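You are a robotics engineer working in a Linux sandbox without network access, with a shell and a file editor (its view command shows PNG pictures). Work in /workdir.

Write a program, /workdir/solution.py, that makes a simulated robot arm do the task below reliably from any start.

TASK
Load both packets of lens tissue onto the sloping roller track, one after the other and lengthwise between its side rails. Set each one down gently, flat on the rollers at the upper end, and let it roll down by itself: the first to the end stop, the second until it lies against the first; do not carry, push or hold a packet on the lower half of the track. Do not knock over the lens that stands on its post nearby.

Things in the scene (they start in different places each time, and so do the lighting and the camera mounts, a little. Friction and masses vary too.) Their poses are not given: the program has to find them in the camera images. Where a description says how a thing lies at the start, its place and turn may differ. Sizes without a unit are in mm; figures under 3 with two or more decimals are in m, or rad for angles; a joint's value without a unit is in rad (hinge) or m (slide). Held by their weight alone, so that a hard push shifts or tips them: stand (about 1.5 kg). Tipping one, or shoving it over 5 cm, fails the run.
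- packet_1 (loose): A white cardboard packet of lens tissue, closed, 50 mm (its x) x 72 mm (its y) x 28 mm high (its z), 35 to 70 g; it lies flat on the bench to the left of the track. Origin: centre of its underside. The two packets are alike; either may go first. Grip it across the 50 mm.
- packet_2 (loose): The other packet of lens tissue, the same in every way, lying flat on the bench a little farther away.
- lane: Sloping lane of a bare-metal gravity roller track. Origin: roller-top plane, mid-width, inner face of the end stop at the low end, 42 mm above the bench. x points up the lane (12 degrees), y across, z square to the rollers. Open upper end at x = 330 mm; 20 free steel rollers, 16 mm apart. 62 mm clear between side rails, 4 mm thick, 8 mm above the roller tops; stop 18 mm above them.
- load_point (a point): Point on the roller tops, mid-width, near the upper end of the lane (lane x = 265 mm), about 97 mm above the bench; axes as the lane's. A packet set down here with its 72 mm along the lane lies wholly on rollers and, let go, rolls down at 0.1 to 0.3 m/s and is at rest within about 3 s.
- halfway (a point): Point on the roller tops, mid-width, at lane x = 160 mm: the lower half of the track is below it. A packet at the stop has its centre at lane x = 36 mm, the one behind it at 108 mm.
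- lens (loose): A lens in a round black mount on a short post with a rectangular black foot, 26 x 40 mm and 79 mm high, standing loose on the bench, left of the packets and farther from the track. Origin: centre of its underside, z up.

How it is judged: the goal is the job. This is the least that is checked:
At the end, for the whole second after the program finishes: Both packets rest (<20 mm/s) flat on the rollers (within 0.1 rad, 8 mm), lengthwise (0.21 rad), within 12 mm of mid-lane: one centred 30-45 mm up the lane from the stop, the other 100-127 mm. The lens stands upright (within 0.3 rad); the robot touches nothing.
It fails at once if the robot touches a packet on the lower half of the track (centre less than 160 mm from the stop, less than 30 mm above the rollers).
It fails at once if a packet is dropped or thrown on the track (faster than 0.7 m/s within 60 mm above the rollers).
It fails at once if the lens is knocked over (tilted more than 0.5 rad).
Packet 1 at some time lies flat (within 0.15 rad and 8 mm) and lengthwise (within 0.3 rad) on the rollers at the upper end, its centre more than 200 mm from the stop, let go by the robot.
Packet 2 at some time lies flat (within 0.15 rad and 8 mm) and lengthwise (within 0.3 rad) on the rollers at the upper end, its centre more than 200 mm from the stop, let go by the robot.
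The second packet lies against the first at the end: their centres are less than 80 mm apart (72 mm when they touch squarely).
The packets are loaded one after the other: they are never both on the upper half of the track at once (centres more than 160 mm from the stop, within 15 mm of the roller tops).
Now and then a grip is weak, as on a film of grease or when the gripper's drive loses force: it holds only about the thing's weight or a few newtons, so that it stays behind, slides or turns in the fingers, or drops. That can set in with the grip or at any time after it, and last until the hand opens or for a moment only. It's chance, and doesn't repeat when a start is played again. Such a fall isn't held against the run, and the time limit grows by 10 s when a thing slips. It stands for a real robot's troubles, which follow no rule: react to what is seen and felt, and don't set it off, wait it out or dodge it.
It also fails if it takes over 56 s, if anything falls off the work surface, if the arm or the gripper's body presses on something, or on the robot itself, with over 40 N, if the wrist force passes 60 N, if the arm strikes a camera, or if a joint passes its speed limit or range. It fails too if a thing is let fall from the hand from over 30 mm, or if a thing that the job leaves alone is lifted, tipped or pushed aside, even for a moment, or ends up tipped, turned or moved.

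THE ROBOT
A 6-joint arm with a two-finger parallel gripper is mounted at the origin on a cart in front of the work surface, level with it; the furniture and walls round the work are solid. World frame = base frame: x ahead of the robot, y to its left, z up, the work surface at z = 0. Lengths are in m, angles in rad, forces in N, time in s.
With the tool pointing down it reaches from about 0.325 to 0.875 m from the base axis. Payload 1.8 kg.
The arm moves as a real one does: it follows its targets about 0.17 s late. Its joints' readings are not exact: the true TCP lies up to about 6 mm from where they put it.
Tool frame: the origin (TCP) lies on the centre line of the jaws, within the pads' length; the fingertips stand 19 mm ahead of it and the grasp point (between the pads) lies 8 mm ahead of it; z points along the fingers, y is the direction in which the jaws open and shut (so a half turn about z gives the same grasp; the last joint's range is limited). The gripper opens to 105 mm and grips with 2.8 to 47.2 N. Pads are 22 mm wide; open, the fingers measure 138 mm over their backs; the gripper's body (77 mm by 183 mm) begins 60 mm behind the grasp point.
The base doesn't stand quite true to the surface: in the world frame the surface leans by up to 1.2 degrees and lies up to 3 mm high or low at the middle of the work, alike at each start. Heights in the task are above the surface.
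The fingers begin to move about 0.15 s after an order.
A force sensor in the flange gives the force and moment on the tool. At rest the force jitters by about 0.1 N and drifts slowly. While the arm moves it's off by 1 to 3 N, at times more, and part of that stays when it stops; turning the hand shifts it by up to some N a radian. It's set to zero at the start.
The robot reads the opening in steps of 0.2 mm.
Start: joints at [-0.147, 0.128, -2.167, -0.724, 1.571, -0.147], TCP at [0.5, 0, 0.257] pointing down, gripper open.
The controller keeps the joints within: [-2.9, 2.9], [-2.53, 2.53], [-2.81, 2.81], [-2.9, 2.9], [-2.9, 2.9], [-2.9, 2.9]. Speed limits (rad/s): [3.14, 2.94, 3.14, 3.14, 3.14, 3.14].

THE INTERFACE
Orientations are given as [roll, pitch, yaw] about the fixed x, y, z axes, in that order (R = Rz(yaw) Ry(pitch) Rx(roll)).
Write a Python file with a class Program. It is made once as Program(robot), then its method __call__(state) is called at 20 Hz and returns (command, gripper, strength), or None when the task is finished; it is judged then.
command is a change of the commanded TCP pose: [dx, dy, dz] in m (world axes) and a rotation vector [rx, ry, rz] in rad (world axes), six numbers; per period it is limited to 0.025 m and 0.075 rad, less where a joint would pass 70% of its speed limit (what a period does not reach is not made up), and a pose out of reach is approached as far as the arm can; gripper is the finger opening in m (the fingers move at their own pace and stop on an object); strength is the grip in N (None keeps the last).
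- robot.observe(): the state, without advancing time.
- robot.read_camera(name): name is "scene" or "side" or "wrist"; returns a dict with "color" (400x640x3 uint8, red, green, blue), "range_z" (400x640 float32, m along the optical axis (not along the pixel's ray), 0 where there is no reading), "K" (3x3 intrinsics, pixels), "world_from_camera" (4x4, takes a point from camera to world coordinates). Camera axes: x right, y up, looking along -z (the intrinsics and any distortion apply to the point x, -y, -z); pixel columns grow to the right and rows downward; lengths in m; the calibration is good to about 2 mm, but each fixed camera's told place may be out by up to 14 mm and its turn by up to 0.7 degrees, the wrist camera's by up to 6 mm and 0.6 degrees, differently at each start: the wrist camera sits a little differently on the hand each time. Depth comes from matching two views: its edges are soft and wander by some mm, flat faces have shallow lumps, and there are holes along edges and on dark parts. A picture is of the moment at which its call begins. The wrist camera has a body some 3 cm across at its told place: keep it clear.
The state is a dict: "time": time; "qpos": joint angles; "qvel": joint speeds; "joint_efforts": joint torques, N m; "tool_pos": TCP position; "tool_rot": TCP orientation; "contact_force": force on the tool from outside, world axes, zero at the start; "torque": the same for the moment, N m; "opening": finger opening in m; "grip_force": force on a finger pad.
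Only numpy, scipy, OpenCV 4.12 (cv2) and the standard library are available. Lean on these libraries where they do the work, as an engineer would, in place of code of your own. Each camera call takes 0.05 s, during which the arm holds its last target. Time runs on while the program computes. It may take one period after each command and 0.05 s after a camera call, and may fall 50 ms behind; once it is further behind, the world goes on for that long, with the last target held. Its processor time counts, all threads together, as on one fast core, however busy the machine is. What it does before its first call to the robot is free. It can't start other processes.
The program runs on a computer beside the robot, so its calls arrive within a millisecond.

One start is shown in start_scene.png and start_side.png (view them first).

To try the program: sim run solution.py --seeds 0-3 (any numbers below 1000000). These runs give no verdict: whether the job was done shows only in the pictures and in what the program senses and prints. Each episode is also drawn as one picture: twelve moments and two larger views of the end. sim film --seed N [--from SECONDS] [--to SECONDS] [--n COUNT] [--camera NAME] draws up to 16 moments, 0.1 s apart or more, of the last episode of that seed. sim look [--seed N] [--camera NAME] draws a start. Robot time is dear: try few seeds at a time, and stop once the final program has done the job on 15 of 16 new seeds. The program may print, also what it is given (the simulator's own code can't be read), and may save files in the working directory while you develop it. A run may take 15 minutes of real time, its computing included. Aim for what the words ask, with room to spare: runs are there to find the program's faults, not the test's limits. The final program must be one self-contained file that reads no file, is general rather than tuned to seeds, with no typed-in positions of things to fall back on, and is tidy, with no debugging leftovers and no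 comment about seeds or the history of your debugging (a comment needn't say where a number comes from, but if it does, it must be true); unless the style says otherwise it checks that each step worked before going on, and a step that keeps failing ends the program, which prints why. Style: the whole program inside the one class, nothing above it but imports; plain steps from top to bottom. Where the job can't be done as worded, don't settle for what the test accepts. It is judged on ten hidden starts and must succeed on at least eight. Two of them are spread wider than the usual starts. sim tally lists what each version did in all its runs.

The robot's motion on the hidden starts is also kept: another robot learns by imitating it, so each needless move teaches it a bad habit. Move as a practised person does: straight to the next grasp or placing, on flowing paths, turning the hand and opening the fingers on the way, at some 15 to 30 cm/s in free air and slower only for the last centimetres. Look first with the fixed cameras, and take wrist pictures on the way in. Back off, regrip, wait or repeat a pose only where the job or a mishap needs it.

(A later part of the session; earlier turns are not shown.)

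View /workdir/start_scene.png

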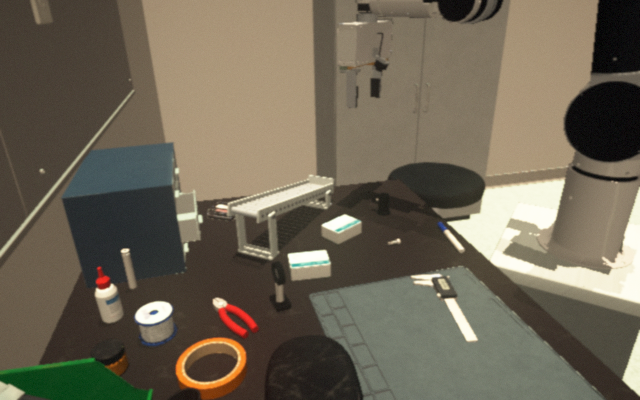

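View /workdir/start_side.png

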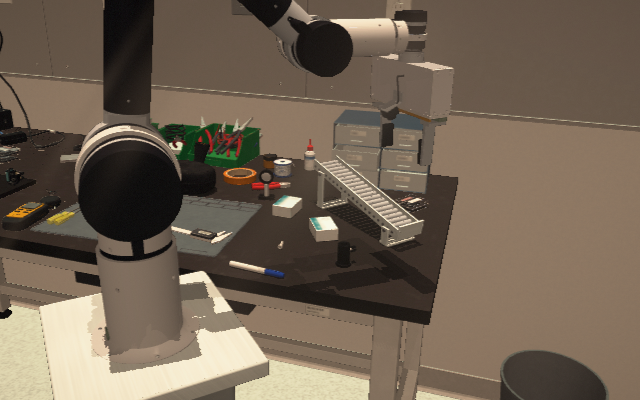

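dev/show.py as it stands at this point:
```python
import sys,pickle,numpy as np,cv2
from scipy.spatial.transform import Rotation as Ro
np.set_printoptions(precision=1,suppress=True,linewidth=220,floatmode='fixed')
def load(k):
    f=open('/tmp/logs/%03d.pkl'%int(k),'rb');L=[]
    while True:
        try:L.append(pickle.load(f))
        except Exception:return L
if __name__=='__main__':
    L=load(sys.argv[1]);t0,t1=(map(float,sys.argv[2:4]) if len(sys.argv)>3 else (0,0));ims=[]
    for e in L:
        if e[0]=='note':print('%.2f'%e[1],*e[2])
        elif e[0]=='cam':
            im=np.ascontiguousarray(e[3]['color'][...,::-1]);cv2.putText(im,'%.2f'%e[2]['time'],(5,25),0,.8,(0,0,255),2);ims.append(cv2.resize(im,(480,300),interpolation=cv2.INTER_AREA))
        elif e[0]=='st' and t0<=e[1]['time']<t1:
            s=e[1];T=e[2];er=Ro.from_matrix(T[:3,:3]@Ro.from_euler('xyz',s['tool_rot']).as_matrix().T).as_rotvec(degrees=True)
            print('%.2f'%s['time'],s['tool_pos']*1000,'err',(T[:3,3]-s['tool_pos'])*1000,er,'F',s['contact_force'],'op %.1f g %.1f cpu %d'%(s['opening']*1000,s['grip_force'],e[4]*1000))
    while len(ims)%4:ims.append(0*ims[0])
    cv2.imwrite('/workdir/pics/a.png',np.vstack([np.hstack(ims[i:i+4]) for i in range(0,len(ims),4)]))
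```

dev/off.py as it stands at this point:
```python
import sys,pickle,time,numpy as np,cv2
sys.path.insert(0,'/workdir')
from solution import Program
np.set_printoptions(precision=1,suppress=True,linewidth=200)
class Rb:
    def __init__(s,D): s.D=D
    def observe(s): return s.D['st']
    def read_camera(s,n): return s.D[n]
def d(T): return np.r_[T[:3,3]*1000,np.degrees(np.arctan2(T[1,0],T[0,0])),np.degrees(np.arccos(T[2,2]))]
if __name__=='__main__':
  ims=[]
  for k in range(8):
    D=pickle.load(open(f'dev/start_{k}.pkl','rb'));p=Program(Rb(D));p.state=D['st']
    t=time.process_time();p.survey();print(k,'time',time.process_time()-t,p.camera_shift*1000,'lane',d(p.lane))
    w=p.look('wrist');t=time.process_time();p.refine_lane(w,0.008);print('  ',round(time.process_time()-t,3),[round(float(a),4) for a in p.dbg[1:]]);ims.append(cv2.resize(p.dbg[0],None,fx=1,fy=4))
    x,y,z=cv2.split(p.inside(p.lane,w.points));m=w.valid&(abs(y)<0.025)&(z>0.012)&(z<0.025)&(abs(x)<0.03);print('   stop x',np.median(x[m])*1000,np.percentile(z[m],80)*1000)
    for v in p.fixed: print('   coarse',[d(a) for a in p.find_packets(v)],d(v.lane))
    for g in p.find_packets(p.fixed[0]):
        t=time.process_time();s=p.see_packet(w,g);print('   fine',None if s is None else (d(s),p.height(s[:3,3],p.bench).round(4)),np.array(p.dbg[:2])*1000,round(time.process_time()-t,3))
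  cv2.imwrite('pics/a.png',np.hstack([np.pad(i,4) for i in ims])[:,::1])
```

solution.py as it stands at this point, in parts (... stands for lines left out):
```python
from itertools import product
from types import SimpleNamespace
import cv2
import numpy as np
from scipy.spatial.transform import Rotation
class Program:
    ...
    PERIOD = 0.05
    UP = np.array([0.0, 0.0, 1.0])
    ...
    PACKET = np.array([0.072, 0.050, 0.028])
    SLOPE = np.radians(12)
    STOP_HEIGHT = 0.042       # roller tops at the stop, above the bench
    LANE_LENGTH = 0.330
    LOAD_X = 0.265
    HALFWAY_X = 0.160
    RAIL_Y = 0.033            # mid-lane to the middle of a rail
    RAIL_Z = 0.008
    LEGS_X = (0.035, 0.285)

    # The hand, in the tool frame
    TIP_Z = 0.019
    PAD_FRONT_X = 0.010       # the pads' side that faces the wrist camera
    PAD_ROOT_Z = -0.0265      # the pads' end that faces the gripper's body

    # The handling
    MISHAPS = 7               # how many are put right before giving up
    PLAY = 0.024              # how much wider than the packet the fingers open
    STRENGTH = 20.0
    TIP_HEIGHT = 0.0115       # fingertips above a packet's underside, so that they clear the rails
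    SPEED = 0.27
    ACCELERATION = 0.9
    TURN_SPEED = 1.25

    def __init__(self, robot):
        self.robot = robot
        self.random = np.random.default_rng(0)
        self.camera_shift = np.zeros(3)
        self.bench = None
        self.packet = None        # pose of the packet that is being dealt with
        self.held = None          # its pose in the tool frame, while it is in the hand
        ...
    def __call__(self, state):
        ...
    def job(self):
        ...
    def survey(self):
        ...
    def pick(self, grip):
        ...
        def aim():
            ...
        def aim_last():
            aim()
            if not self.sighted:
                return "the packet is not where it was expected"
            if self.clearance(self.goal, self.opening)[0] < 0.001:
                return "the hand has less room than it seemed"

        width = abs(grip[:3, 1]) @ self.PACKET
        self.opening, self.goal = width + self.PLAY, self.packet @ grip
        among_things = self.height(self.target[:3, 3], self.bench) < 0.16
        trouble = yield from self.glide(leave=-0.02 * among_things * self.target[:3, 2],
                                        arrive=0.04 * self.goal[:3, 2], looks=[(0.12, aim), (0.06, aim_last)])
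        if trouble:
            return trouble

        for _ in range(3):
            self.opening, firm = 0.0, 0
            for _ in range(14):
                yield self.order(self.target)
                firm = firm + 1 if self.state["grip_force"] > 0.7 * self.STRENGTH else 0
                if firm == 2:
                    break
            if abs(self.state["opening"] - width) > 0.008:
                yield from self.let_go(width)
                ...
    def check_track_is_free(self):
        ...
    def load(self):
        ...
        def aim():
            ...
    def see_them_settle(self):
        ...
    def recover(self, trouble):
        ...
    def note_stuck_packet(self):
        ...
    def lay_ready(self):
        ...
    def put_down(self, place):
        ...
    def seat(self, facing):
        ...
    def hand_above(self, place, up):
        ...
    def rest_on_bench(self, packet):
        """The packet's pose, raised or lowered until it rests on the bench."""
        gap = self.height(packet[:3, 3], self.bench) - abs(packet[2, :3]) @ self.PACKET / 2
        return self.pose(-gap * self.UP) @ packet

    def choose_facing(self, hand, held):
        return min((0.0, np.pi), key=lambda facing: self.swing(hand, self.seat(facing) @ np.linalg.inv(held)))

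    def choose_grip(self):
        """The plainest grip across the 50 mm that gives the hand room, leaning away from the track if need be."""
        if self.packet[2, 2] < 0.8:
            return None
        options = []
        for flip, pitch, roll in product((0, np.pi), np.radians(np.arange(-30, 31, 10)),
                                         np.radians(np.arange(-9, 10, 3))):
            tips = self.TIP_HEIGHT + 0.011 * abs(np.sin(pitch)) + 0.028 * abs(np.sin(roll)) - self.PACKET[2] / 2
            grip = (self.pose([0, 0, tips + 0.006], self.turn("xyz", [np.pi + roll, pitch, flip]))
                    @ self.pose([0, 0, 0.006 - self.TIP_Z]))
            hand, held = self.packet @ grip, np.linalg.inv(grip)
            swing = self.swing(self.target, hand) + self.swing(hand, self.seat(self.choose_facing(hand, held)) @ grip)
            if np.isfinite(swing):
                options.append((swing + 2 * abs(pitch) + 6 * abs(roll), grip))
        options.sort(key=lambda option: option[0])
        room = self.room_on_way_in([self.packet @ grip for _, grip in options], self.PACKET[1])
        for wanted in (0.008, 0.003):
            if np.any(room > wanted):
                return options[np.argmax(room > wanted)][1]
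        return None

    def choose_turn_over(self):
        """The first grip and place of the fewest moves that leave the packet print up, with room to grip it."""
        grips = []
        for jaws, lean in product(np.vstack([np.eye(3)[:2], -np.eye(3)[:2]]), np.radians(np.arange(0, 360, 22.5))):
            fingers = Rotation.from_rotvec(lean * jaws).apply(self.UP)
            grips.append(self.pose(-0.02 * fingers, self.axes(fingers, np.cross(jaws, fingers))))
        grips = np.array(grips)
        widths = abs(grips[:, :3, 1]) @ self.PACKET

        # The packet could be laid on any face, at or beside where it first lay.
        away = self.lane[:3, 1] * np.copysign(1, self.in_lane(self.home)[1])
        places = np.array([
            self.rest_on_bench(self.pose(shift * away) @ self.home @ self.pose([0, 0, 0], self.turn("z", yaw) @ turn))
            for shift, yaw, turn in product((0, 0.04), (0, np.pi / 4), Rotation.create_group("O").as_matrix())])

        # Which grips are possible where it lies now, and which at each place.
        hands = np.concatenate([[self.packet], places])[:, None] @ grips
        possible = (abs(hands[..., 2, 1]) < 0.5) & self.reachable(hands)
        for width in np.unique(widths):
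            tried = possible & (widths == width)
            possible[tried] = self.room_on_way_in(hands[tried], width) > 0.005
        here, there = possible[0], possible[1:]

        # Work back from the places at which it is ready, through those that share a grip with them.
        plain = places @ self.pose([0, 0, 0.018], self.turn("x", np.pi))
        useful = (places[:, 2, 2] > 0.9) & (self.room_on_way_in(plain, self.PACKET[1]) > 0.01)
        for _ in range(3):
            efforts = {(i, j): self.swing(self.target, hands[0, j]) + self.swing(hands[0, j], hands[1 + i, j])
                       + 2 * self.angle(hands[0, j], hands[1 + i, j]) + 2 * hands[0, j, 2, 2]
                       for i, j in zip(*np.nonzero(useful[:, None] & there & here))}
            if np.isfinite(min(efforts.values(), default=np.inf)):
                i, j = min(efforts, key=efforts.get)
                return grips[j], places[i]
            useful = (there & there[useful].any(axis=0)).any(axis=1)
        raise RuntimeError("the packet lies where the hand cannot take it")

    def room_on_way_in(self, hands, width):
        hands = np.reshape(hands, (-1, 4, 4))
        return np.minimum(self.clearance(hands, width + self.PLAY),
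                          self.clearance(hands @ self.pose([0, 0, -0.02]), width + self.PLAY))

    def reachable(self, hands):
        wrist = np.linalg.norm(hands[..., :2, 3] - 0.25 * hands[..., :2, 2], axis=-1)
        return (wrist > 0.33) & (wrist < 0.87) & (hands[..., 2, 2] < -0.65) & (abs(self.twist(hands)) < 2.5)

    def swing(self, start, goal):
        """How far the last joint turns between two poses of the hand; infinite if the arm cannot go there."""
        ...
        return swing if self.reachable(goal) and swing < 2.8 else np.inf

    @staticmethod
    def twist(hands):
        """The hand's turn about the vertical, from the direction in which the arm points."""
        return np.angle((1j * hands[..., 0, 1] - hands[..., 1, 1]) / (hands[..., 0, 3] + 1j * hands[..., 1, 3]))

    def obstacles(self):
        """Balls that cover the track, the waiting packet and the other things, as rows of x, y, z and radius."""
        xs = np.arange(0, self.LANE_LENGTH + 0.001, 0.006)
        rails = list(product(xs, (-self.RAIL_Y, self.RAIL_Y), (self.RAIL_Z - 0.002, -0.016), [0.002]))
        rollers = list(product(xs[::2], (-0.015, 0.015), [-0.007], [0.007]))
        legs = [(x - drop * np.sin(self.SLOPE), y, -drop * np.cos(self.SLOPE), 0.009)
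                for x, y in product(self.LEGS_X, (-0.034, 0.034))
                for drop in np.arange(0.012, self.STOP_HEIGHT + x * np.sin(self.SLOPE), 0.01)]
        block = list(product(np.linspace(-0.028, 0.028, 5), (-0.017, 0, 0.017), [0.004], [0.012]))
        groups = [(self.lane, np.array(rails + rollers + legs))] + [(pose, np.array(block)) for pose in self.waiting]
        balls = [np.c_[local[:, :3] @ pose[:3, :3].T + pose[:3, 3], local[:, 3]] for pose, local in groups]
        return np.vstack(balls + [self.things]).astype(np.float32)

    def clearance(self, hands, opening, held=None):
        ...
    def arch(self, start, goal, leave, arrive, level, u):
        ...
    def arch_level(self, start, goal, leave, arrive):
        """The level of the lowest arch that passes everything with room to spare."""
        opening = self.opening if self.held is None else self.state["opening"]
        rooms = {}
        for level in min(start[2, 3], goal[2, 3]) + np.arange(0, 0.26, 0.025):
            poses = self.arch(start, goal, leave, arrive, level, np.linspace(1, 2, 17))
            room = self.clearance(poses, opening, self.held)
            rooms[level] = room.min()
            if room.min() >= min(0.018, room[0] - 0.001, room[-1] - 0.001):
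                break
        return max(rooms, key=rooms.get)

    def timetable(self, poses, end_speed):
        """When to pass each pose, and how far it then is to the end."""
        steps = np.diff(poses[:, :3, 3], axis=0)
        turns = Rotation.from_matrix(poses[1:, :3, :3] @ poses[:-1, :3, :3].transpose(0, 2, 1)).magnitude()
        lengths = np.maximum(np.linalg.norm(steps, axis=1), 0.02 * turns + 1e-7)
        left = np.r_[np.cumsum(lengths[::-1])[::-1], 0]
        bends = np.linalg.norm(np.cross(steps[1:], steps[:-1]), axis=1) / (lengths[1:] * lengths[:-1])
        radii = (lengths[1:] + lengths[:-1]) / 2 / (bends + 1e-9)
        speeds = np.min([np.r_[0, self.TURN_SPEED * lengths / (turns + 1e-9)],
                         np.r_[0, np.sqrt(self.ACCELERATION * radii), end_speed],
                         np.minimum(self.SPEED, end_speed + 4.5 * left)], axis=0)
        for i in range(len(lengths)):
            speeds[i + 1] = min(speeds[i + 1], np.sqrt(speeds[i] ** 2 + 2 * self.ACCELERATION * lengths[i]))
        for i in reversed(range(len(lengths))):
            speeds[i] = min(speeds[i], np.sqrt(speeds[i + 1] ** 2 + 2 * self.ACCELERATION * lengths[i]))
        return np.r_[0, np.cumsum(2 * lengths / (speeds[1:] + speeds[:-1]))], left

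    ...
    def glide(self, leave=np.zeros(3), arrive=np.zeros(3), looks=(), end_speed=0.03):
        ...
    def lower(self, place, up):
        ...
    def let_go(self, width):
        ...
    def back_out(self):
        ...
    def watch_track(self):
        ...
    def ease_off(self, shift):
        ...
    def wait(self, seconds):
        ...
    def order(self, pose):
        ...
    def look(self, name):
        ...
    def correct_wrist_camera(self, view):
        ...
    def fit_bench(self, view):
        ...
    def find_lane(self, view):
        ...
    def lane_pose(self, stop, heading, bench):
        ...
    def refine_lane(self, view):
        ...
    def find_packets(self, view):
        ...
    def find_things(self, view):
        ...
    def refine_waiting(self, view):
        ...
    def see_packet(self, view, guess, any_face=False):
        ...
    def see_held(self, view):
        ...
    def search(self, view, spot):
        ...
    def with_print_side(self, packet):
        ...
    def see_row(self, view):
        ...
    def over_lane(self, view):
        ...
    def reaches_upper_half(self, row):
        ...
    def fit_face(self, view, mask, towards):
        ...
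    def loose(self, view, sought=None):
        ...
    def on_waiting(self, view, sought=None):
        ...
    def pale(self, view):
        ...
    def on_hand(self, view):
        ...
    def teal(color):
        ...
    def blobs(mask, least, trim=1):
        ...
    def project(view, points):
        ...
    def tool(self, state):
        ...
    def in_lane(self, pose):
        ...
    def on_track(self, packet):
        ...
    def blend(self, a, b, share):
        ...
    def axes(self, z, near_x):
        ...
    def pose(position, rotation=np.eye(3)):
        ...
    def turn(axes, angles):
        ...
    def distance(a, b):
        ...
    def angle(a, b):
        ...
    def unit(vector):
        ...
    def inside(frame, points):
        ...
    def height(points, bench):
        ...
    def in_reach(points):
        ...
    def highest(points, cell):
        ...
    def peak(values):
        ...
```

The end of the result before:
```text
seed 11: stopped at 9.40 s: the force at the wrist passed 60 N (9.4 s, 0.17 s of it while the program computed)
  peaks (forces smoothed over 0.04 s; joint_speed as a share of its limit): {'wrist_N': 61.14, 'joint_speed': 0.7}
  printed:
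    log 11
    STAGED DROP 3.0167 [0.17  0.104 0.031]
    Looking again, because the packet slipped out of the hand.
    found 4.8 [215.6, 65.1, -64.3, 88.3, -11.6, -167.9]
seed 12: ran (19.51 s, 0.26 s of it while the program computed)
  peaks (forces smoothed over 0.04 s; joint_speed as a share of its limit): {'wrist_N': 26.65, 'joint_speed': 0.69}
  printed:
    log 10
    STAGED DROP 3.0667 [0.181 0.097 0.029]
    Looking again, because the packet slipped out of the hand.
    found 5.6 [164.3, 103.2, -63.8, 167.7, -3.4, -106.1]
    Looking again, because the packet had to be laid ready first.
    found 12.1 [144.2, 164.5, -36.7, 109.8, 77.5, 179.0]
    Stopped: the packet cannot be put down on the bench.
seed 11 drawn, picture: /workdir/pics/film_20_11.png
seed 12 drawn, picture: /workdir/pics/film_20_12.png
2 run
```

```bash
cd /workdir; python3 dev/show.py 11 5 9.5 | cut -c1-140 | grep -v lane | awk 'NR%2==0 || /packet|held/'; sim film --seed 11 --from 3 --to 9.4 --n 16 --camera scene;  sim film --seed 12 --from 3 --to 19.5 --n 16 --camera scene
```

View /workdir/pics/a.png

```text
0.00 packet None
0.00 packet [426.9, 269.4, 10.7, -0.3, -0.0, 51.8]
1.07 packet [427.3, 270.3, 11.3, -0.5, 0.0, 51.3]
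1.07 packet [385.4, 93.1, 11.7, -0.2, -0.1, 13.4]
1.27 packet [427.4, 270.3, 11.5, -0.5, -0.2, 52.2]
1.27 packet [386.0, 93.5, 12.0, -0.6, -0.4, 13.5]
2.62 held [-1.2, 0.0, 19.0, -179.9, -0.2, 0.0]
2.62 packet [425.5, 268.2, 12.0, -0.4, -0.2, 53.3]
3.07 held [-1.1, 0.0, 19.0, -179.9, -0.2, 0.0]
3.07 packet [428.7, 270.0, 11.8, -0.8, -0.2, 52.6]
4.77 packet [485.3, 170.8, 22.9, -88.9, -0.1, -87.5]
5.12 [540.2 162.1 233.1] err [-4.1  0.4 -5.1] [ 0.6 -0.8 -2.2] F [2.2 0.7 0.1] op 74.0 g 0.0 cpu 0
5.22 [540.7 162.5 233.8] err [-13.2   0.3 -14.4] [ 2.4 -2.8 -7.7] F [ 2.7  0.6 -1.6] op 74.0 g 0.0 cpu 0
5.32 [540.5 163.0 236.7] err [-22.4   0.2 -26.8] [  3.6  -3.3 -11.3] F [2.0 0.4 0.6] op 85.8 g 0.0 cpu 0
5.42 [534.4 163.2 232.3] err [-25.6   0.4 -32.4] [  4.2  -3.4 -12.8] F [1.8 0.0 0.7] op 94.7 g 0.0 cpu 0
5.52 [526.3 163.3 222.8] err [-26.7   0.6 -33.1] [  4.5  -3.5 -13.2] F [2.0 0.3 0.4] op 95.9 g 0.0 cpu 0
5.62 [517.8 163.2 212.0] err [-27.4   1.2 -32.8] [  4.6  -3.7 -13.4] F [ 0.7 -0.0 -0.1] op 96.1 g 0.0 cpu 0
5.72 [509.7 162.3 201.5] err [-28.5   2.5 -33.2] [  4.5  -3.8 -13.5] F [-0.6 -1.5 -0.1] op 96.1 g 0.0 cpu 0
5.82 [502.1 160.2 190.8] err [-29.9   5.1 -34.0] [  4.6  -4.0 -13.6] F [-0.2 -2.3 -0.3] op 96.1 g 0.0 cpu 0
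5.92 [493.9 160.1 179.8] err [-30.6   5.7 -35.1] [  4.8  -4.1 -13.8] F [ 0.2 -0.6 -0.6] op 96.1 g 0.0 cpu 0
6.02 packet [428.9, 270.4, 11.8, -0.8, 0.0, 51.7]
6.02 packet [483.0, 169.9, 23.8, 91.1, 0.1, -88.0]
6.02 [485.1 160.5 167.5] err [-32.6   5.7 -38.4] [  5.2  -4.7 -15.1] F [-1.1 -1.6 -1.2] op 96.1 g 0.0 cpu 22
6.17 [470.2 161.4 145.1] err [-28.6   5.2 -33.6] [  4.9  -5.1 -14.2] F [-1.1 -1.0 -1.6] op 96.1 g 0.0 cpu 0
6.27 [461.7 161.3 134.6] err [-28.2   6.0 -45.4] [  5.1  -5.5 -14.4] F [-2.9 -1.5 -0.2] op 96.1 g 0.0 cpu 0
6.37 packet None
6.37 packet [482.0, 169.9, 23.9, 91.2, -0.5, -86.8]
6.37 [460.3 165.8 117.6] err [-21.9   2.3 -51.1] [ 3.1 -4.4 -7.9] F [-3.1 -1.4 -0.9] op 96.1 g 0.0 cpu 20
6.52 [463.5 175.9  93.3] err [-13.7  -7.3 -38.2] [ 0.9 -2.6 -1.7] F [-3.5  0.3 -1.7] op 96.1 g 0.0 cpu 0
6.62 [469.8 177.9  82.6] err [-11.9  -9.0 -35.5] [ 0.5 -1.7 -0.7] F [-3.8 -0.1 -0.9] op 96.1 g 0.0 cpu 0
6.72 [478.3 180.2  72.7] err [-15.2 -11.1 -30.7] [ 0.3 -1.3 -0.6] F [-2.4 -0.2 -2.4] op 96.1 g 0.0 cpu 0
6.82 [485.5 182.0  65.8] err [-19.0 -12.8 -27.0] [ 0.4 -1.0 -0.7] F [-7.0  1.4  1.0] op 96.1 g 1.9 cpu 0
6.92 [491.0 182.6  59.4] err [-23.4 -13.3 -21.6] [ 0.5 -1.1 -0.8] F [-2.1 -0.5 -0.9] op 96.1 g 0.0 cpu 0
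7.02 [494.0 182.5  54.3] err [-26.4 -13.2 -16.5] [ 0.6 -1.2 -0.8] F [-3.3 -0.5 -1.3] op 96.1 g 0.0 cpu 0
7.12 [494.8 182.3  51.3] err [-27.2 -13.1 -13.5] [ 0.7 -1.4 -0.8] F [-2.5 -0.8 -1.2] op 91.9 g 0.3 cpu 0
7.22 [495.0 182.3  50.2] err [-27.4 -13.0 -12.4] [ 0.7 -1.5 -0.8] F [-3.3 -0.4 -1.2] op 75.4 g 0.0 cpu 0
7.32 [495.1 182.3  50.1] err [-27.5 -13.0 -11.2] [ 0.7 -1.5 -0.8] F [-3.7 -1.0  2.0] op 71.6 g 20.0 cpu 2
7.42 [495.1 182.3  50.1] err [-28.3 -13.2  -2.9] [ 0.3 -0.8 -0.5] F [-3.6 -1.3  2.4] op 71.6 g 20.0 cpu 0
7.52 [495.2 182.4  50.0] err [-34.6 -15.0   4.2] [-2.9  4.6  2.4] F [-3.4 -1.4  6.3] op 71.6 g 20.0 cpu 0
7.62 [492.3 182.1  50.4] err [-38.4 -16.6   6.6] [-5.2  8.1  4.4] F [-2.5  0.9  2.9] op 71.6 g 20.0 cpu 0
7.72 [487.8 180.6  53.6] err [-40.4 -16.8   4.7] [-5.7  9.0  5.2] F [-2.4  0.4 -1.3] op 71.6 g 20.0 cpu 0
7.82 [483.7 179.2  60.0] err [-42.8 -17.1  -1.1] [-6.0  9.6  5.5] F [-1.8  0.0 -0.0] op 71.6 g 20.0 cpu 0
7.92 [478.4 177.7  63.3] err [-44.1 -17.5  -4.4] [-6.2  9.8  5.5] F [-2.0 -0.1 -1.5] op 71.6 g 20.0 cpu 0
8.02 [472.7 174.8  64.5] err [-45.0 -16.3  -5.9] [-6.3  9.8  5.8] F [-1.3  0.5 -0.2] op 71.6 g 20.0 cpu 0
8.12 [467.1 170.7  65.1] err [-46.2 -14.0  -7.3] [-6.2  9.8  6.1] F [-0.2 -0.2  0.3] op 71.6 g 20.0 cpu 0
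8.22 [457.5 167.3  64.0] err [-43.3 -12.5  -7.3] [-6.1  9.5  6.2] F [-0.1  0.3  1.0] op 71.6 g 20.0 cpu 0
8.32 [449.2 165.0  63.1] err [-42.1 -12.1  -7.8] [-6.1  9.4  6.3] F [0.9 0.4 0.6] op 71.6 g 20.0 cpu 0
8.42 [442.4 163.2  62.5] err [-42.2 -12.2  -9.1] [-6.1  9.5  6.3] F [1.1 0.9 0.4] op 71.6 g 20.0 cpu 0
8.52 [435.1 161.3  61.3] err [-42.3 -12.3 -10.1] [-6.0  9.5  6.3] F [ 1.9  0.7 -0.5] op 71.6 g 20.0 cpu 0
8.62 [427.7 159.4  59.6] err [-42.4 -12.4 -11.3] [-6.0  9.5  6.3] F [2.2 1.4 0.8] op 71.6 g 20.0 cpu 0
8.72 [420.1 157.3  57.4] err [-42.8 -12.5 -12.8] [-5.9  9.4  6.3] F [ 2.6  2.8 -0.4] op 71.6 g 20.0 cpu 0
8.82 [412.3 155.3  55.1] err [-43.8 -12.8 -15.7] [-5.8  9.3  6.3] F [ 3.0  2.4 -0.5] op 71.6 g 20.0 cpu 0
8.92 [405.8 153.7  54.7] err [-47.6 -14.1 -25.1] [-5.1  8.3  5.5] F [3.6 2.2 0.3] op 71.6 g 20.0 cpu 0
9.02 [397.7 151.9  50.6] err [-43.2 -13.2 -32.5] [-2.2  3.4  2.8] F [ 3.6  2.4 -0.9] op 71.6 g 20.0 cpu 0
9.12 [389.1 150.1  41.2] err [-34.6 -11.4 -31.2] [-0.3  0.2  1.1] F [ 3.2  2.4 -1.2] op 71.6 g 20.0 cpu 0
9.22 [382.9 148.7  30.5] err [-28.5 -10.0 -25.6] [ 0.6 -1.3  0.3] F [ 4.4  2.9 -1.1] op 71.6 g 20.0 cpu 0
9.32 [379.6 148.5  21.8] err [-25.1  -9.9 -20.1] [ 1.0 -2.1 -0.1] F [ 3.6  3.9 -1.7] op 71.6 g 20.0 cpu 0
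picture: /workdir/pics/part_0_11.png
picture: /workdir/pics/part_1_12.png
```

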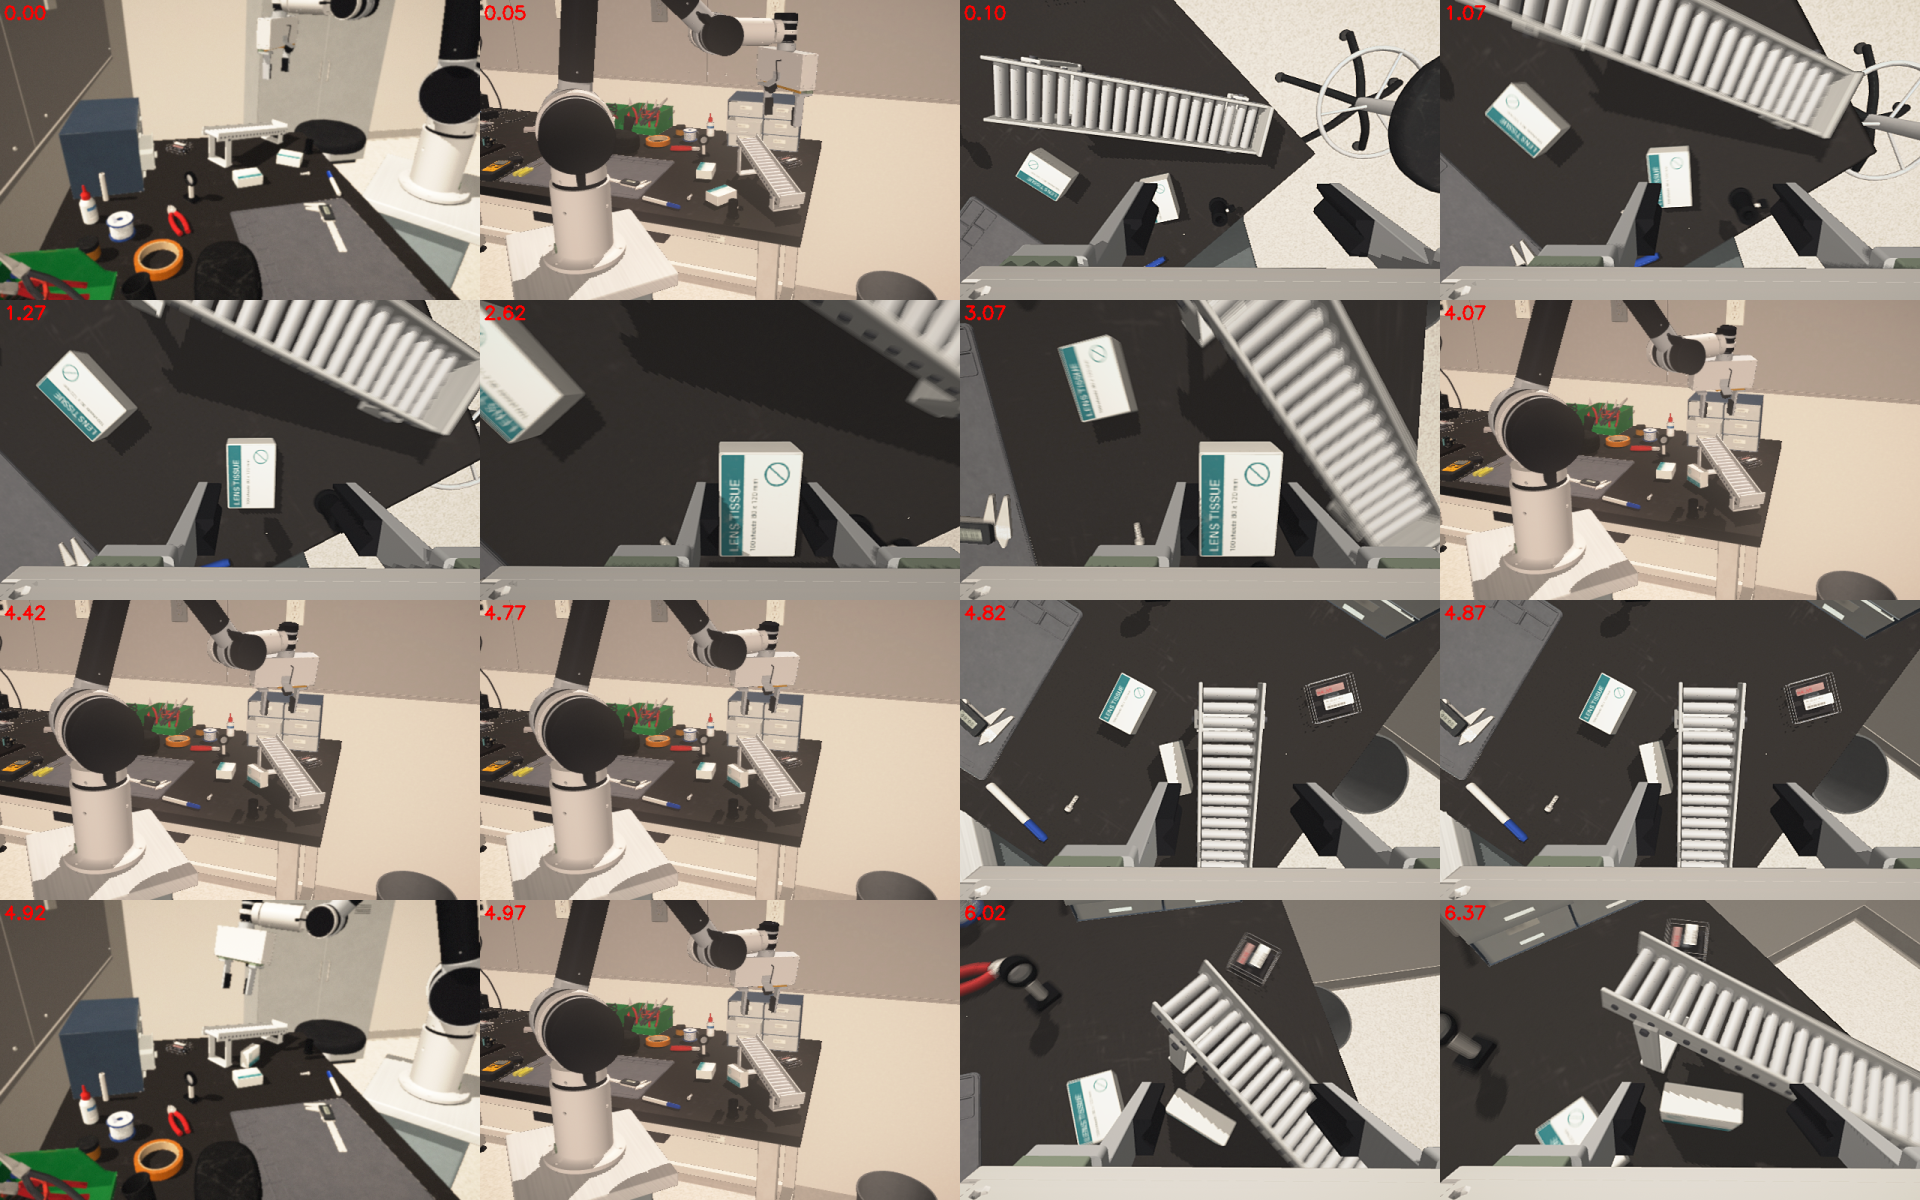

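```bash
cd /workdir; cat > dev/kin.py <<'E'
from show import *
from scipy.optimize import least_squares
np.set_printoptions(precision=4,suppress=True,linewidth=200)
for e in [e for e in load(11) if e[0]=='st' and 5.5<e[1]['time']<7.2][::2]: print('%.2f'%e[1]['time'],e[1]['qpos'].round(2),e[1]['qvel'].round(2))
S=[e[1] for k in (10,11,9) for e in load(k) if e[0]=='st'][::3]
Q=np.array([s['qpos'] for s in S]);P=np.array([s['tool_pos'] for s in S]);R=Ro.from_euler('xyz',[s['tool_rot'] for s in S])
print(Q.min(0),Q.max(0))
def fk(x,Q):
    W=x[:18].reshape(6,3);C=x[18:36].reshape(6,3);p=np.tile(x[36:39],(len(Q),1));r=Ro.from_rotvec(np.tile(x[39:42],(len(Q),1)))
    for j in reversed(range(6)):
        t=Ro.from_rotvec(np.outer(Q[:,j]-Q0[j],W[j]/np.linalg.norm(W[j])));p=t.apply(p-C[j])+C[j];r=t*r
    return p,r
Q0=np.array([-0.147, 0.128, -2.167, -0.724, 1.571, -0.147])
best=None;rng=np.random.default_rng(0)
for it in range(6):
    sg=rng.choice([-1,1],6)
    W=np.array([[0,0,1],[0,1,0],[0,1,0],[0,1,0],[1,0,0],[0,0,-1.]])*np.r_[1,sg[1:5],1][:,None]
    C=np.array([[0,0,0],[0,0,.2],[0,0,.7],[.35,0,.5],[.5,0,.5],[.5,0,.3]])
    x0=np.r_[W.ravel(),C.ravel(),.5,0,.257,np.pi,0,0]
    f=lambda x:np.r_[(fk(x,Q)[0]-P).ravel(),.3*(fk(x,Q)[1]*R.inv()).as_rotvec().ravel(),1e-4*(x[18:36]-x0[18:36])]
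    r=least_squares(f,x0,max_nfev=40)
    if best is None or r.cost<best.cost:best=r
x=best.x;print(np.sqrt(2*best.cost/len(Q)));W=x[:18].reshape(6,3);W/=np.linalg.norm(W,axis=1)[:,None];Z=Ro.from_euler('z',.147)
print(Z.apply(W));print(Z.apply(x[18:36].reshape(6,3)),Z.apply(x[36:39]))
E
python3 dev/kin.py; python3 dev/show.py 10 | grep -v lane
```

View /workdir/pics/part_1_12.png

```text
5.52 [ 0.0800  0.3700 -2.2800 -1.3100  1.8100 -1.0500] [-0.0100  0.5200 -0.7900 -2.0000  0.0700  1.1400]
5.62 [ 0.0800  0.4300 -2.3500 -1.5200  1.8100 -0.9400] [ 0.0000  0.7400 -0.6900 -2.1300 -0.0000  1.1800]
5.72 [ 0.0800  0.5200 -2.4100 -1.7400  1.8100 -0.8200] [ 0.0000  0.9300 -0.5600 -2.1800 -0.0900  1.1900]
5.82 [ 0.0800  0.6200 -2.4600 -1.9600  1.8000 -0.7000] [ 0.0700  1.1000 -0.4200 -2.1900 -0.2000  1.2100]
5.92 [ 0.1000  0.7400 -2.5000 -2.1800  1.7700 -0.5800] [ 0.1400  1.2400 -0.2700 -2.1800 -0.3100  1.2500]
6.02 [ 0.1100  0.8700 -2.5200 -2.3900  1.7300 -0.4500] [ 0.2000  1.3400 -0.1000 -2.0600 -0.4400  1.3000]
6.17 [ 0.1500  1.0500 -2.5200 -2.6500  1.6600 -0.2700] [ 0.2200  1.0400  0.0000 -1.4100 -0.5100  1.1100]
6.27 [ 0.1700  1.1600 -2.5100 -2.7900  1.6000 -0.1500] [ 0.3700  1.0100  0.3200 -1.0800 -0.7900  1.4000]
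6.37 [ 0.2200  1.2500 -2.4600 -2.8500  1.5100 -0.0000] [ 0.4900  0.7400  0.6300 -0.3900 -0.8700  1.3500]
6.52 [ 0.2700  1.3300 -2.3700 -2.8800  1.4300  0.1300] [ 0.1500  0.4100  0.4700 -0.0300 -0.2500  0.3600]
6.62 [ 0.2800  1.3700 -2.3200 -2.8800  1.4100  0.1400] [ 0.0000  0.2500  0.4900  0.0500 -0.0400  0.0200]
6.72 [ 0.2800  1.3900 -2.2700 -2.8600  1.4100  0.1400] [0.0000 0.1500 0.4200 0.2300 0.0000 0.0000]
6.82 [ 0.2800  1.4000 -2.2400 -2.8400  1.4100  0.1400] [-0.0200  0.1000  0.3000  0.2000 -0.0000 -0.0500]
6.92 [ 0.2800  1.4100 -2.2100 -2.8200  1.4100  0.1300] [-0.0300  0.0900  0.2000  0.1400  0.0200 -0.0300]
7.02 [ 0.2700  1.4200 -2.2000 -2.8100  1.4100  0.1300] [-0.0100  0.0700  0.1100  0.0700  0.0100 -0.0200]
7.12 [ 0.2700  1.4200 -2.1900 -2.8100  1.4200  0.1300] [-0.0000  0.0300  0.0300  0.0200 -0.0000  0.0000]
[-0.1815  0.1288 -2.6588 -2.8811  0.9312 -2.7359] [ 0.5817  1.4228 -1.8280 -0.0683  2.4600  0.1419]
8.394216654909018e-07
[[ 0.0000  0.0000  1.0000]
 [ 0.0000  1.0000 -0.0000]
 [-0.0000 -1.0000  0.0000]
 [ 0.0000  1.0000 -0.0000]
 [ 1.0000  0.0000 -0.0002]
 [-0.0002  0.0002 -1.0000]]
[[-0.0000 -0.0000  0.0000]
 [-0.0000 -0.0000  0.2770]
 [ 0.0503  0.0000  0.6674]
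 [ 0.2908  0.0513  0.4547]
 [ 0.4946  0.0731  0.4546]
 [ 0.4945  0.0731  0.3000]] [0.4945 0.0731 0.2574]
0.00 packet [418.3, 172.4, 12.9, 0.6, -0.4, 17.0]
0.00 packet [424.7, 328.9, 14.5, -0.0, -0.3, 59.8]
0.00 GRIP [0.0, 0.0, 16.5, 180.0, 0.0, 0.0]
1.12 packet [424.0, 326.8, 13.8, -0.2, -0.6, 60.4]
1.12 packet None
1.37 packet [424.5, 326.6, 13.7, -0.1, -0.7, 59.5]
1.37 packet [416.7, 170.4, 12.5, 0.4, -0.4, 17.5]
2.67 held [-0.5, 0.0, 17.9, 179.9, -0.1, 0.0]
2.67 packet [424.2, 325.7, 14.0, 0.0, -0.6, 60.0]
3.07 held [-0.5, 0.0, 17.9, 179.8, -0.1, 0.0]
3.07 packet [423.9, 326.9, 13.3, -0.1, -0.4, 59.5]
4.82 packet None
4.82 packet None
5.62 packet [449.7, 194.0, 12.2, -0.1, -0.1, -24.7]
5.62 GRIP None
6.84 packet None
6.84 packet [449.3, 193.6, 12.5, -179.9, -0.4, -25.3]
7.19 packet None
7.19 packet [449.5, 193.4, 12.9, -179.7, -0.8, -25.7]
12.14 packet [385.3, 177.5, 33.8, 66.8, 89.8, 37.8]
12.14 GRIP None
13.41 packet [424.5, 326.0, 12.2, -0.4, -0.2, 60.2]
13.41 packet [384.7, 177.7, 34.0, -147.2, 89.6, 4.8]
13.96 packet None
13.96 packet [384.0, 177.6, 34.3, 149.9, 89.6, -58.4]
```

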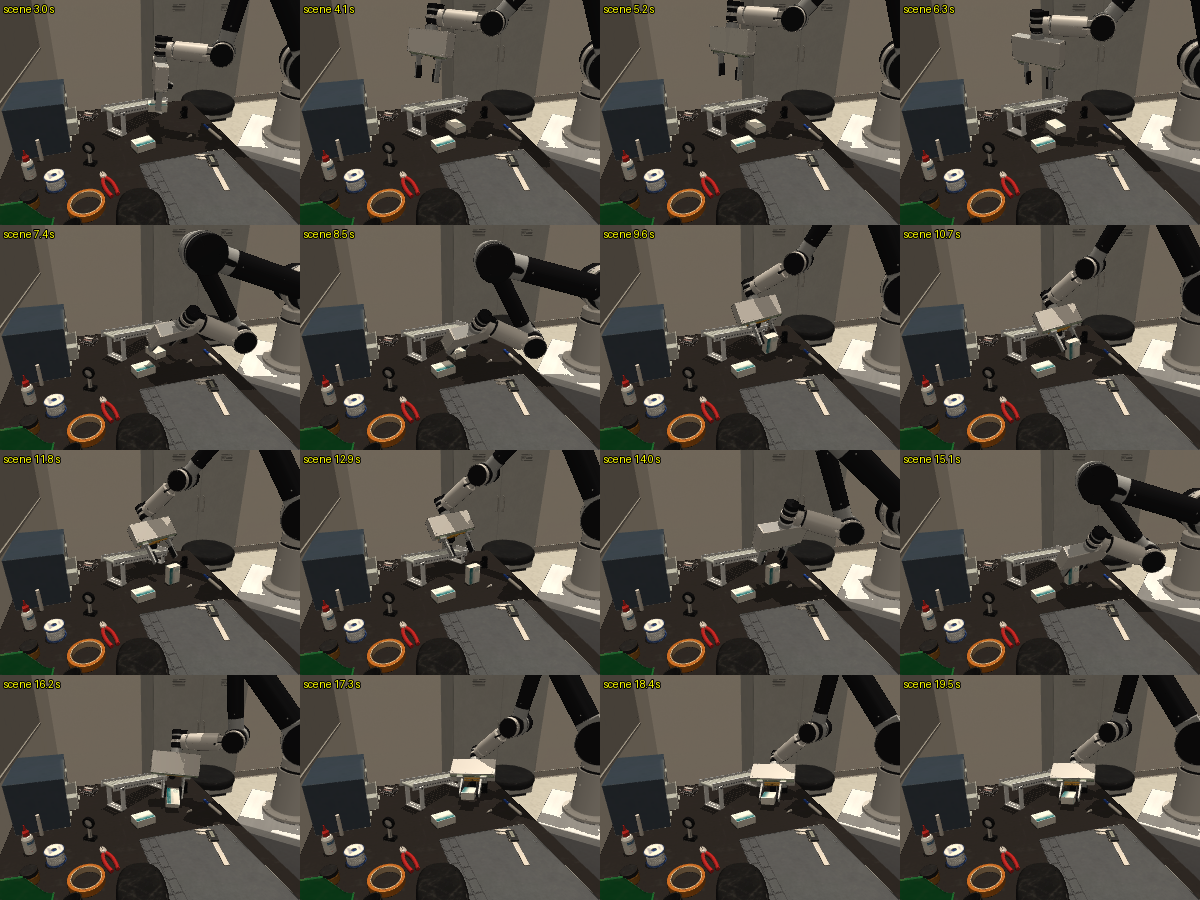

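```bash
cd /workdir; python3 - <<'E'
s=open('solution.py').read()
s=s.replace('''    # The handling
''','''    # The arm, as its joint readings and tool poses show it
    SHOULDER_HEIGHT = 0.277
    UPPER_ARM = 0.3936
    FOREARM = 0.3211
    WRIST_LINK = 0.2037       # from joint 4 to where the axes of joints 5 and 6 cross
    WRIST_OFFSET = 0.0731     # that crossing's distance from the arm's plane
    HAND_LENGTH = 0.1972      # from that crossing to the TCP
    JOINT_RANGE = np.array([2.9, 2.53, 2.81, 2.9, 2.9, 2.9])

    # The handling
''',1)
s=s.replace("    TURN_SPEED = 1.25\n","    TURN_SPEED = 1.25\n    JOINT_SPEED = 1.3\n")
a=s.index('    def reachable'); b=s.index('    def obstacles')
s=s[:a]+'''    def joints(self, hands):
        """The joint angles for poses of the hand, and the height of joint 4."""
        x, z = hands[..., :3, 0], hands[..., :3, 2]
        wrist = hands[..., :3, 3] - self.HAND_LENGTH * z
        radius = np.sqrt(np.maximum(wrist[..., 0] ** 2 + wrist[..., 1] ** 2 - self.WRIST_OFFSET ** 2, 0))
        q1 = np.arctan2(wrist[..., 1], wrist[..., 0]) - np.arctan2(self.WRIST_OFFSET, radius)
        ahead = np.stack([np.cos(q1), np.sin(q1), 0 * q1], axis=-1)
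        rise = np.arctan2(np.sum(z * ahead, axis=-1), -z[..., 2])
        link = np.cos(rise)[..., None] * ahead + np.sin(rise)[..., None] * self.UP
        height = wrist[..., 2] - self.WRIST_LINK * np.sin(rise)
        out, up = radius - self.WRIST_LINK * np.cos(rise), height - self.SHOULDER_HEIGHT
        a, b = self.UPPER_ARM, self.FOREARM
        q3 = -np.arccos(np.clip((out ** 2 + up ** 2 - a ** 2 - b ** 2) / (2 * a * b), -1, 1))
        q2 = np.arctan2(out, up) + np.arctan2(b * np.sin(q3), a + b * np.cos(q3))
        q4 = np.pi / 2 - rise - q2 + q3
        q5 = np.pi / 2 + np.arcsin(np.clip(np.cross(ahead, z)[..., 2], -1, 1))
        q6 = np.arctan2(np.sum(x * np.cross(z, link), axis=-1), np.sum(x * link, axis=-1))
        return np.stack([q1, q2, q3, q4, q5, q6], axis=-1), height

    def reachable(self, hands):
        """Whether the joints stay well inside their ranges, the wrist well above the bench, the hand upright enough."""
        joints, height = self.joints(hands)
        inside = np.all(abs(joints) < self.JOINT_RANGE - [0.2, 0.2, 0.1, 0.3, 0.2, 0.2], axis=-1)
        return inside & (joints[..., 2] < -0.3) & (height > 0.11) & (hands[..., 2, 2] < -0.65)

    def swing(self, starts, goals):
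        """How far the last joint turns between poses of the hand; infinite if the arm cannot go there."""
        swing = abs(self.joints(goals)[0] - self.joints(starts)[0])[..., 5]
        return np.where(self.reachable(goals) & (swing < 2.6), swing, np.inf)

'''+s[b:]
a=s.index('    def choose_grip'); b=s.index('    def choose_turn_over')
s=s[:a]+'''    def choose_grip(self):
        """The plainest grip across the 50 mm that gives the hand room, leaning away from the track if need be."""
        if self.packet[2, 2] < 0.8:
            return None
        grips, leans = [], []
        for flip, pitch, roll in product((0, np.pi), np.radians(np.arange(-30, 31, 10)),
                                         np.radians(np.arange(-9, 10, 3))):
            tips = self.TIP_HEIGHT + 0.011 * abs(np.sin(pitch)) + 0.028 * abs(np.sin(roll)) - self.PACKET[2] / 2
            grips.append(self.pose([0, 0, tips + 0.006], self.turn("xyz", [np.pi + roll, pitch, flip]))
                         @ self.pose([0, 0, 0.006 - self.TIP_Z]))
            leans.append(2 * abs(pitch) + 7 * abs(roll))
        hands = self.packet @ grips
        onward = np.min([self.swing(hands, self.seat(facing) @ grips) for facing in (0, np.pi)], axis=0)
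        efforts = self.swing(self.target, hands) + onward + leans
        room = self.room_on_way_in(hands, self.PACKET[1])
        for wanted in (0.008, 0.003):
            if np.isfinite(efforts[room > wanted]).any():
                return grips[np.argmin(np.where(room > wanted, efforts, np.inf))]
        return None

'''+s[b:]
s=s.replace('''        here, there = possible[0], possible[1:]
''','''        here, there = possible[0], possible[1:]
        turning = abs(self.joints(hands[1:])[0] - self.joints(hands[0])[0]).sum(axis=-1)
        efforts = self.swing(self.target, hands[0]) + self.swing(hands[0], hands[1:]) + turning + 2 * hands[0, :, 2, 2]
''')
a=s.index('            efforts = {(i, j)'); b=s.index('            useful = (there &')
s=s[:a]+'''            options = np.where(useful[:, None] & there & here, efforts, np.inf)
            if np.isfinite(options.min()):
                place, grip = np.unravel_index(options.argmin(), options.shape)
                return grips[grip], places[place]
'''+s[b:]
s=s.replace('''        speeds = np.min([np.r_[0, self.TURN_SPEED * lengths / (turns + 1e-9)],
''','''        joint_turns = abs(np.diff(self.joints(poses)[0], axis=0)).max(axis=1)
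        least_times = np.maximum(turns / self.TURN_SPEED, joint_turns / self.JOINT_SPEED) + 1e-9
        speeds = np.min([np.r_[0, lengths / least_times],
''')
s=s.replace('''            room = self.clearance(poses, opening, self.held)
            rooms''','''            room = self.clearance(poses, opening, self.held)
            rooms''')
s=s.replace('''            if abs(self.state["opening"] - width) > 0.008:
''','''            if self.distance(self.tool(self.state), self.target) > 0.01:
                raise RuntimeError("the arm does not follow its target")
            if abs(self.state["opening"] - width) > 0.008:
''')
open('solution.py','w').write(s)
E
cat > dev/kin2.py <<'E'
from off import *
from show import load
p=Program(None);S=[e[1] for k in (10,11,9) for e in load(k) if e[0]=='st']
print(abs(p.joints(np.array([p.tool(s) for s in S]))[0]-[s['qpos'] for s in S]).max(0)*1000)
E
python3 dev/kin2.py; python3 dev/off4.py; python3 dev/off3.py | head -16
```

```text
[0.0 0.3 0.5 0.4 0.0 0.0]
x 280 y 100: r -9 p 30  5.7|r -9 p-10  3.8|r -6 p-30  3.3|r -3 p-20  9.2|r  0 p-20 13.9|r -3 p  0 11.2|
x 280 y 110: r -9 p 30 10.9|r -9 p-10  9.9|r -6 p-10  9.3|r  0 p-20  8.0|r  0 p-10 10.2|r  0 p  0 12.4|
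x 280 y 120: r  0 p 30  8.4|r -9 p  0  9.0|r -3 p-20 10.5|r  0 p-20 13.5|r  0 p-10 13.6|r  0 p  0 13.4|
x 280 y 130: r -3 p 10  9.4|r -3 p-10  8.1|r  0 p-20 10.0|r  0 p-10 13.4|r  0 p  0 13.4|r  0 p  0 13.4|
x 320 y 100: r  0 p 20 13.7|r  0 p 30  9.5|r -9 p-10  5.0|r -6 p-20 10.3|r -3 p-20 12.7|r  0 p-10 13.5|
x 320 y 110: r -3 p 10  8.9|r  0 p 30 10.7|r -9 p-20 10.6|r -6 p-20 11.6|r  0 p-20 13.9|r  0 p  0 10.2|
x 320 y 120: r  0 p 10 11.7|r  0 p 30 14.1|r -3 p-30  8.6|r  0 p-20  9.7|r  0 p-10 13.6|r  0 p  0 13.4|
x 320 y 130: r  0 p 10 13.4|r -3 p  0  8.2|r  0 p-20  9.0|r  0 p-10 11.5|r  0 p  0 11.8|r  0 p  0 13.4|
   flat y  50:  FAIL0    FAIL0    FAIL0    FAIL0    FAIL0   
   flat y  70:  1 (0.14) FAIL0    0 (0.01) 0 (0.01) FAIL0   
   flat y 100:  0 (0.01) 0 (0.01) 0 (0.01) 0 (0.01) 0 (0.01)
   flat y 130:  0 (0.01) 0 (0.01) 0 (0.01) 0 (0.01) 0 (0.01)
  side+ y  50:  FAIL0    FAIL0    FAIL0    FAIL0    FAIL0   
  side+ y  70:  2 (0.20) FAIL0    FAIL0    FAIL0    FAIL0   
  side+ y 100:  2 (0.20) 2 (0.21) 2 (0.21) FAIL0    2 (0.21)
  side+ y 130:  2 (0.21) 2 (0.21) 2 (0.20) 2 (0.20) 2 (0.21)
  side- y  50:  FAIL0    FAIL0    FAIL0    FAIL0    FAIL0   
  side- y  70:  2 (0.21) FAIL0    FAIL0    FAIL0    FAIL0   
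  side- y 100:  2 (0.20) 1 (0.10) 1 (0.10) FAIL0    2 (0.20)
  side- y 130:  2 (0.20) 1 (0.10) 1 (0.10) 2 (0.19) 2 (0.20)
   end+ y  50:  FAIL0    FAIL0    FAIL0    FAIL0    FAIL0   
   end+ y  70:  FAIL0    FAIL0    2 (0.21) 2 (0.20) FAIL0   
   end+ y 100:  2 (0.21) 2 (0.21) 2 (0.21) 2 (0.21) 1 (0.11)
   end+ y 130:  2 (0.20) 2 (0.20) 2 (0.20) 2 (0.20) 1 (0.11)
   end- y  50:  FAIL0    FAIL0    FAIL0    FAIL0    FAIL0   
   end- y  70:  FAIL0    FAIL0    2 (0.20) 2 (0.20) FAIL0   
   end- y 100:  2 (0.20) 2 (0.19) 2 (0.19) 2 (0.19) 2 (0.20)
   end- y 130:  2 (0.20) 2 (0.19) 2 (0.19) 2 (0.19) 2 (0.21)
 upside y  50:  FAIL0    FAIL0    FAIL0    FAIL0    FAIL0   
 upside y  70:  3 (0.31) FAIL0    3 (0.30) 3 (0.30) FAIL0   
 upside y 100:  3 (0.30) 2 (0.21) 2 (0.21) 3 (0.30) 2 (0.21)
 upside y 130:  3 (0.29) 2 (0.21) 2 (0.21) 3 (0.31) 2 (0.22)
0 grip [180.0   0.0   0.0] 0.012 | T 1.77 len 0.357 vmax 0.27 peak 0.257 cpu 0.002 | T 1.71 len 0.281 vmax 0.27 peak 0.174 cpu 0.002 lateral at rail 1.0 room 6.5
0 grip [180.0   0.0   0.0] 0.010 | T 1.84 len 0.266 vmax 0.26 peak 0.170 cpu 0.007 | T 1.93 len 0.279 vmax 0.27 peak 0.178 cpu 0.009 lateral at rail -0.4 room 6.5
1 grip [180.0   0.0   0.0] 0.012 | T 1.78 len 0.360 vmax 0.27 peak 0.257 cpu 0.001 | T 1.98 len 0.287 vmax 0.27 peak 0.174 cpu 0.009 lateral at rail 1.2 room 6.5
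1 grip [180.0   0.0   0.0] 0.010 | T 1.68 len 0.262 vmax 0.27 peak 0.169 cpu 0.009 | T 1.80 len 0.277 vmax 0.27 peak 0.179 cpu 0.012 lateral at rail -0.2 room 6.5
2 grip [180.0   0.0   0.0] 0.011 | T 1.54 len 0.296 vmax 0.27 peak 0.257 cpu 0.001 | T 1.88 len 0.280 vmax 0.27 peak 0.175 cpu 0.007 lateral at rail 1.1 room 6.5
2 grip [180.0 -20.0   0.0] 0.009 | T 1.63 len 0.258 vmax 0.26 peak 0.171 cpu 0.007 | T 1.72 len 0.286 vmax 0.27 peak 0.191 cpu 0.010 lateral at rail -0.2 room 7.0
3 grip [180.0   0.0   0.0] 0.011 | T 1.63 len 0.318 vmax 0.27 peak 0.257 cpu 0.001 | T 1.76 len 0.287 vmax 0.27 peak 0.174 cpu 0.010 lateral at rail 1.5 room 6.5
3 grip [180.0 -20.0   0.0] 0.009 | T 1.60 len 0.255 vmax 0.26 peak 0.169 cpu 0.010 | T 1.71 len 0.283 vmax 0.27 peak 0.189 cpu 0.014 lateral at rail -0.1 room 7.0
4 grip [180.0   0.0   0.0] 0.012 | T 1.59 len 0.310 vmax 0.27 peak 0.257 cpu 0.001 | T 1.92 len 0.282 vmax 0.27 peak 0.175 cpu 0.009 lateral at rail 1.4 room 6.5
4 grip [180.0 -10.0   0.0] 0.009 | T 1.56 len 0.269 vmax 0.27 peak 0.170 cpu 0.007 | T 1.72 len 0.283 vmax 0.27 peak 0.180 cpu 0.009 lateral at rail -0.4 room 6.9
5 grip [180.0   0.0   0.0] 0.011 | T 1.72 len 0.343 vmax 0.27 peak 0.257 cpu 0.001 | T 1.96 len 0.294 vmax 0.27 peak 0.175 cpu 0.009 lateral at rail 1.6 room 6.5
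5 grip [180.0   0.0   0.0] 0.009 | T 1.67 len 0.262 vmax 0.27 peak 0.167 cpu 0.007 | T 1.77 len 0.276 vmax 0.27 peak 0.175 cpu 0.009 lateral at rail 0.1 room 6.5
6 grip [180.0   0.0   0.0] 0.012 | T 1.80 len 0.364 vmax 0.27 peak 0.257 cpu 0.001 | T 1.76 len 0.276 vmax 0.27 peak 0.174 cpu 0.008 lateral at rail 1.6 room 6.5
6 grip [171.0 -10.0   0.0] 0.009 | T 1.53 len 0.261 vmax 0.27 peak 0.172 cpu 0.008 | T 1.66 len 0.272 vmax 0.27 peak 0.185 cpu 0.010 lateral at rail -0.6 room 5.9
7 grip [180.0   0.0   0.0] 0.011 | T 1.67 len 0.326 vmax 0.27 peak 0.257 cpu 0.001 | T 1.75 len 0.293 vmax 0.27 peak 0.172 cpu 0.002 lateral at rail 1.6 room 6.5
7 grip [180.0   0.0   0.0] 0.010 | T 1.65 len 0.263 vmax 0.27 peak 0.169 cpu 0.010 | T 1.77 len 0.278 vmax 0.27 peak 0.178 cpu 0.013 lateral at rail -0.2 room 6.5
```

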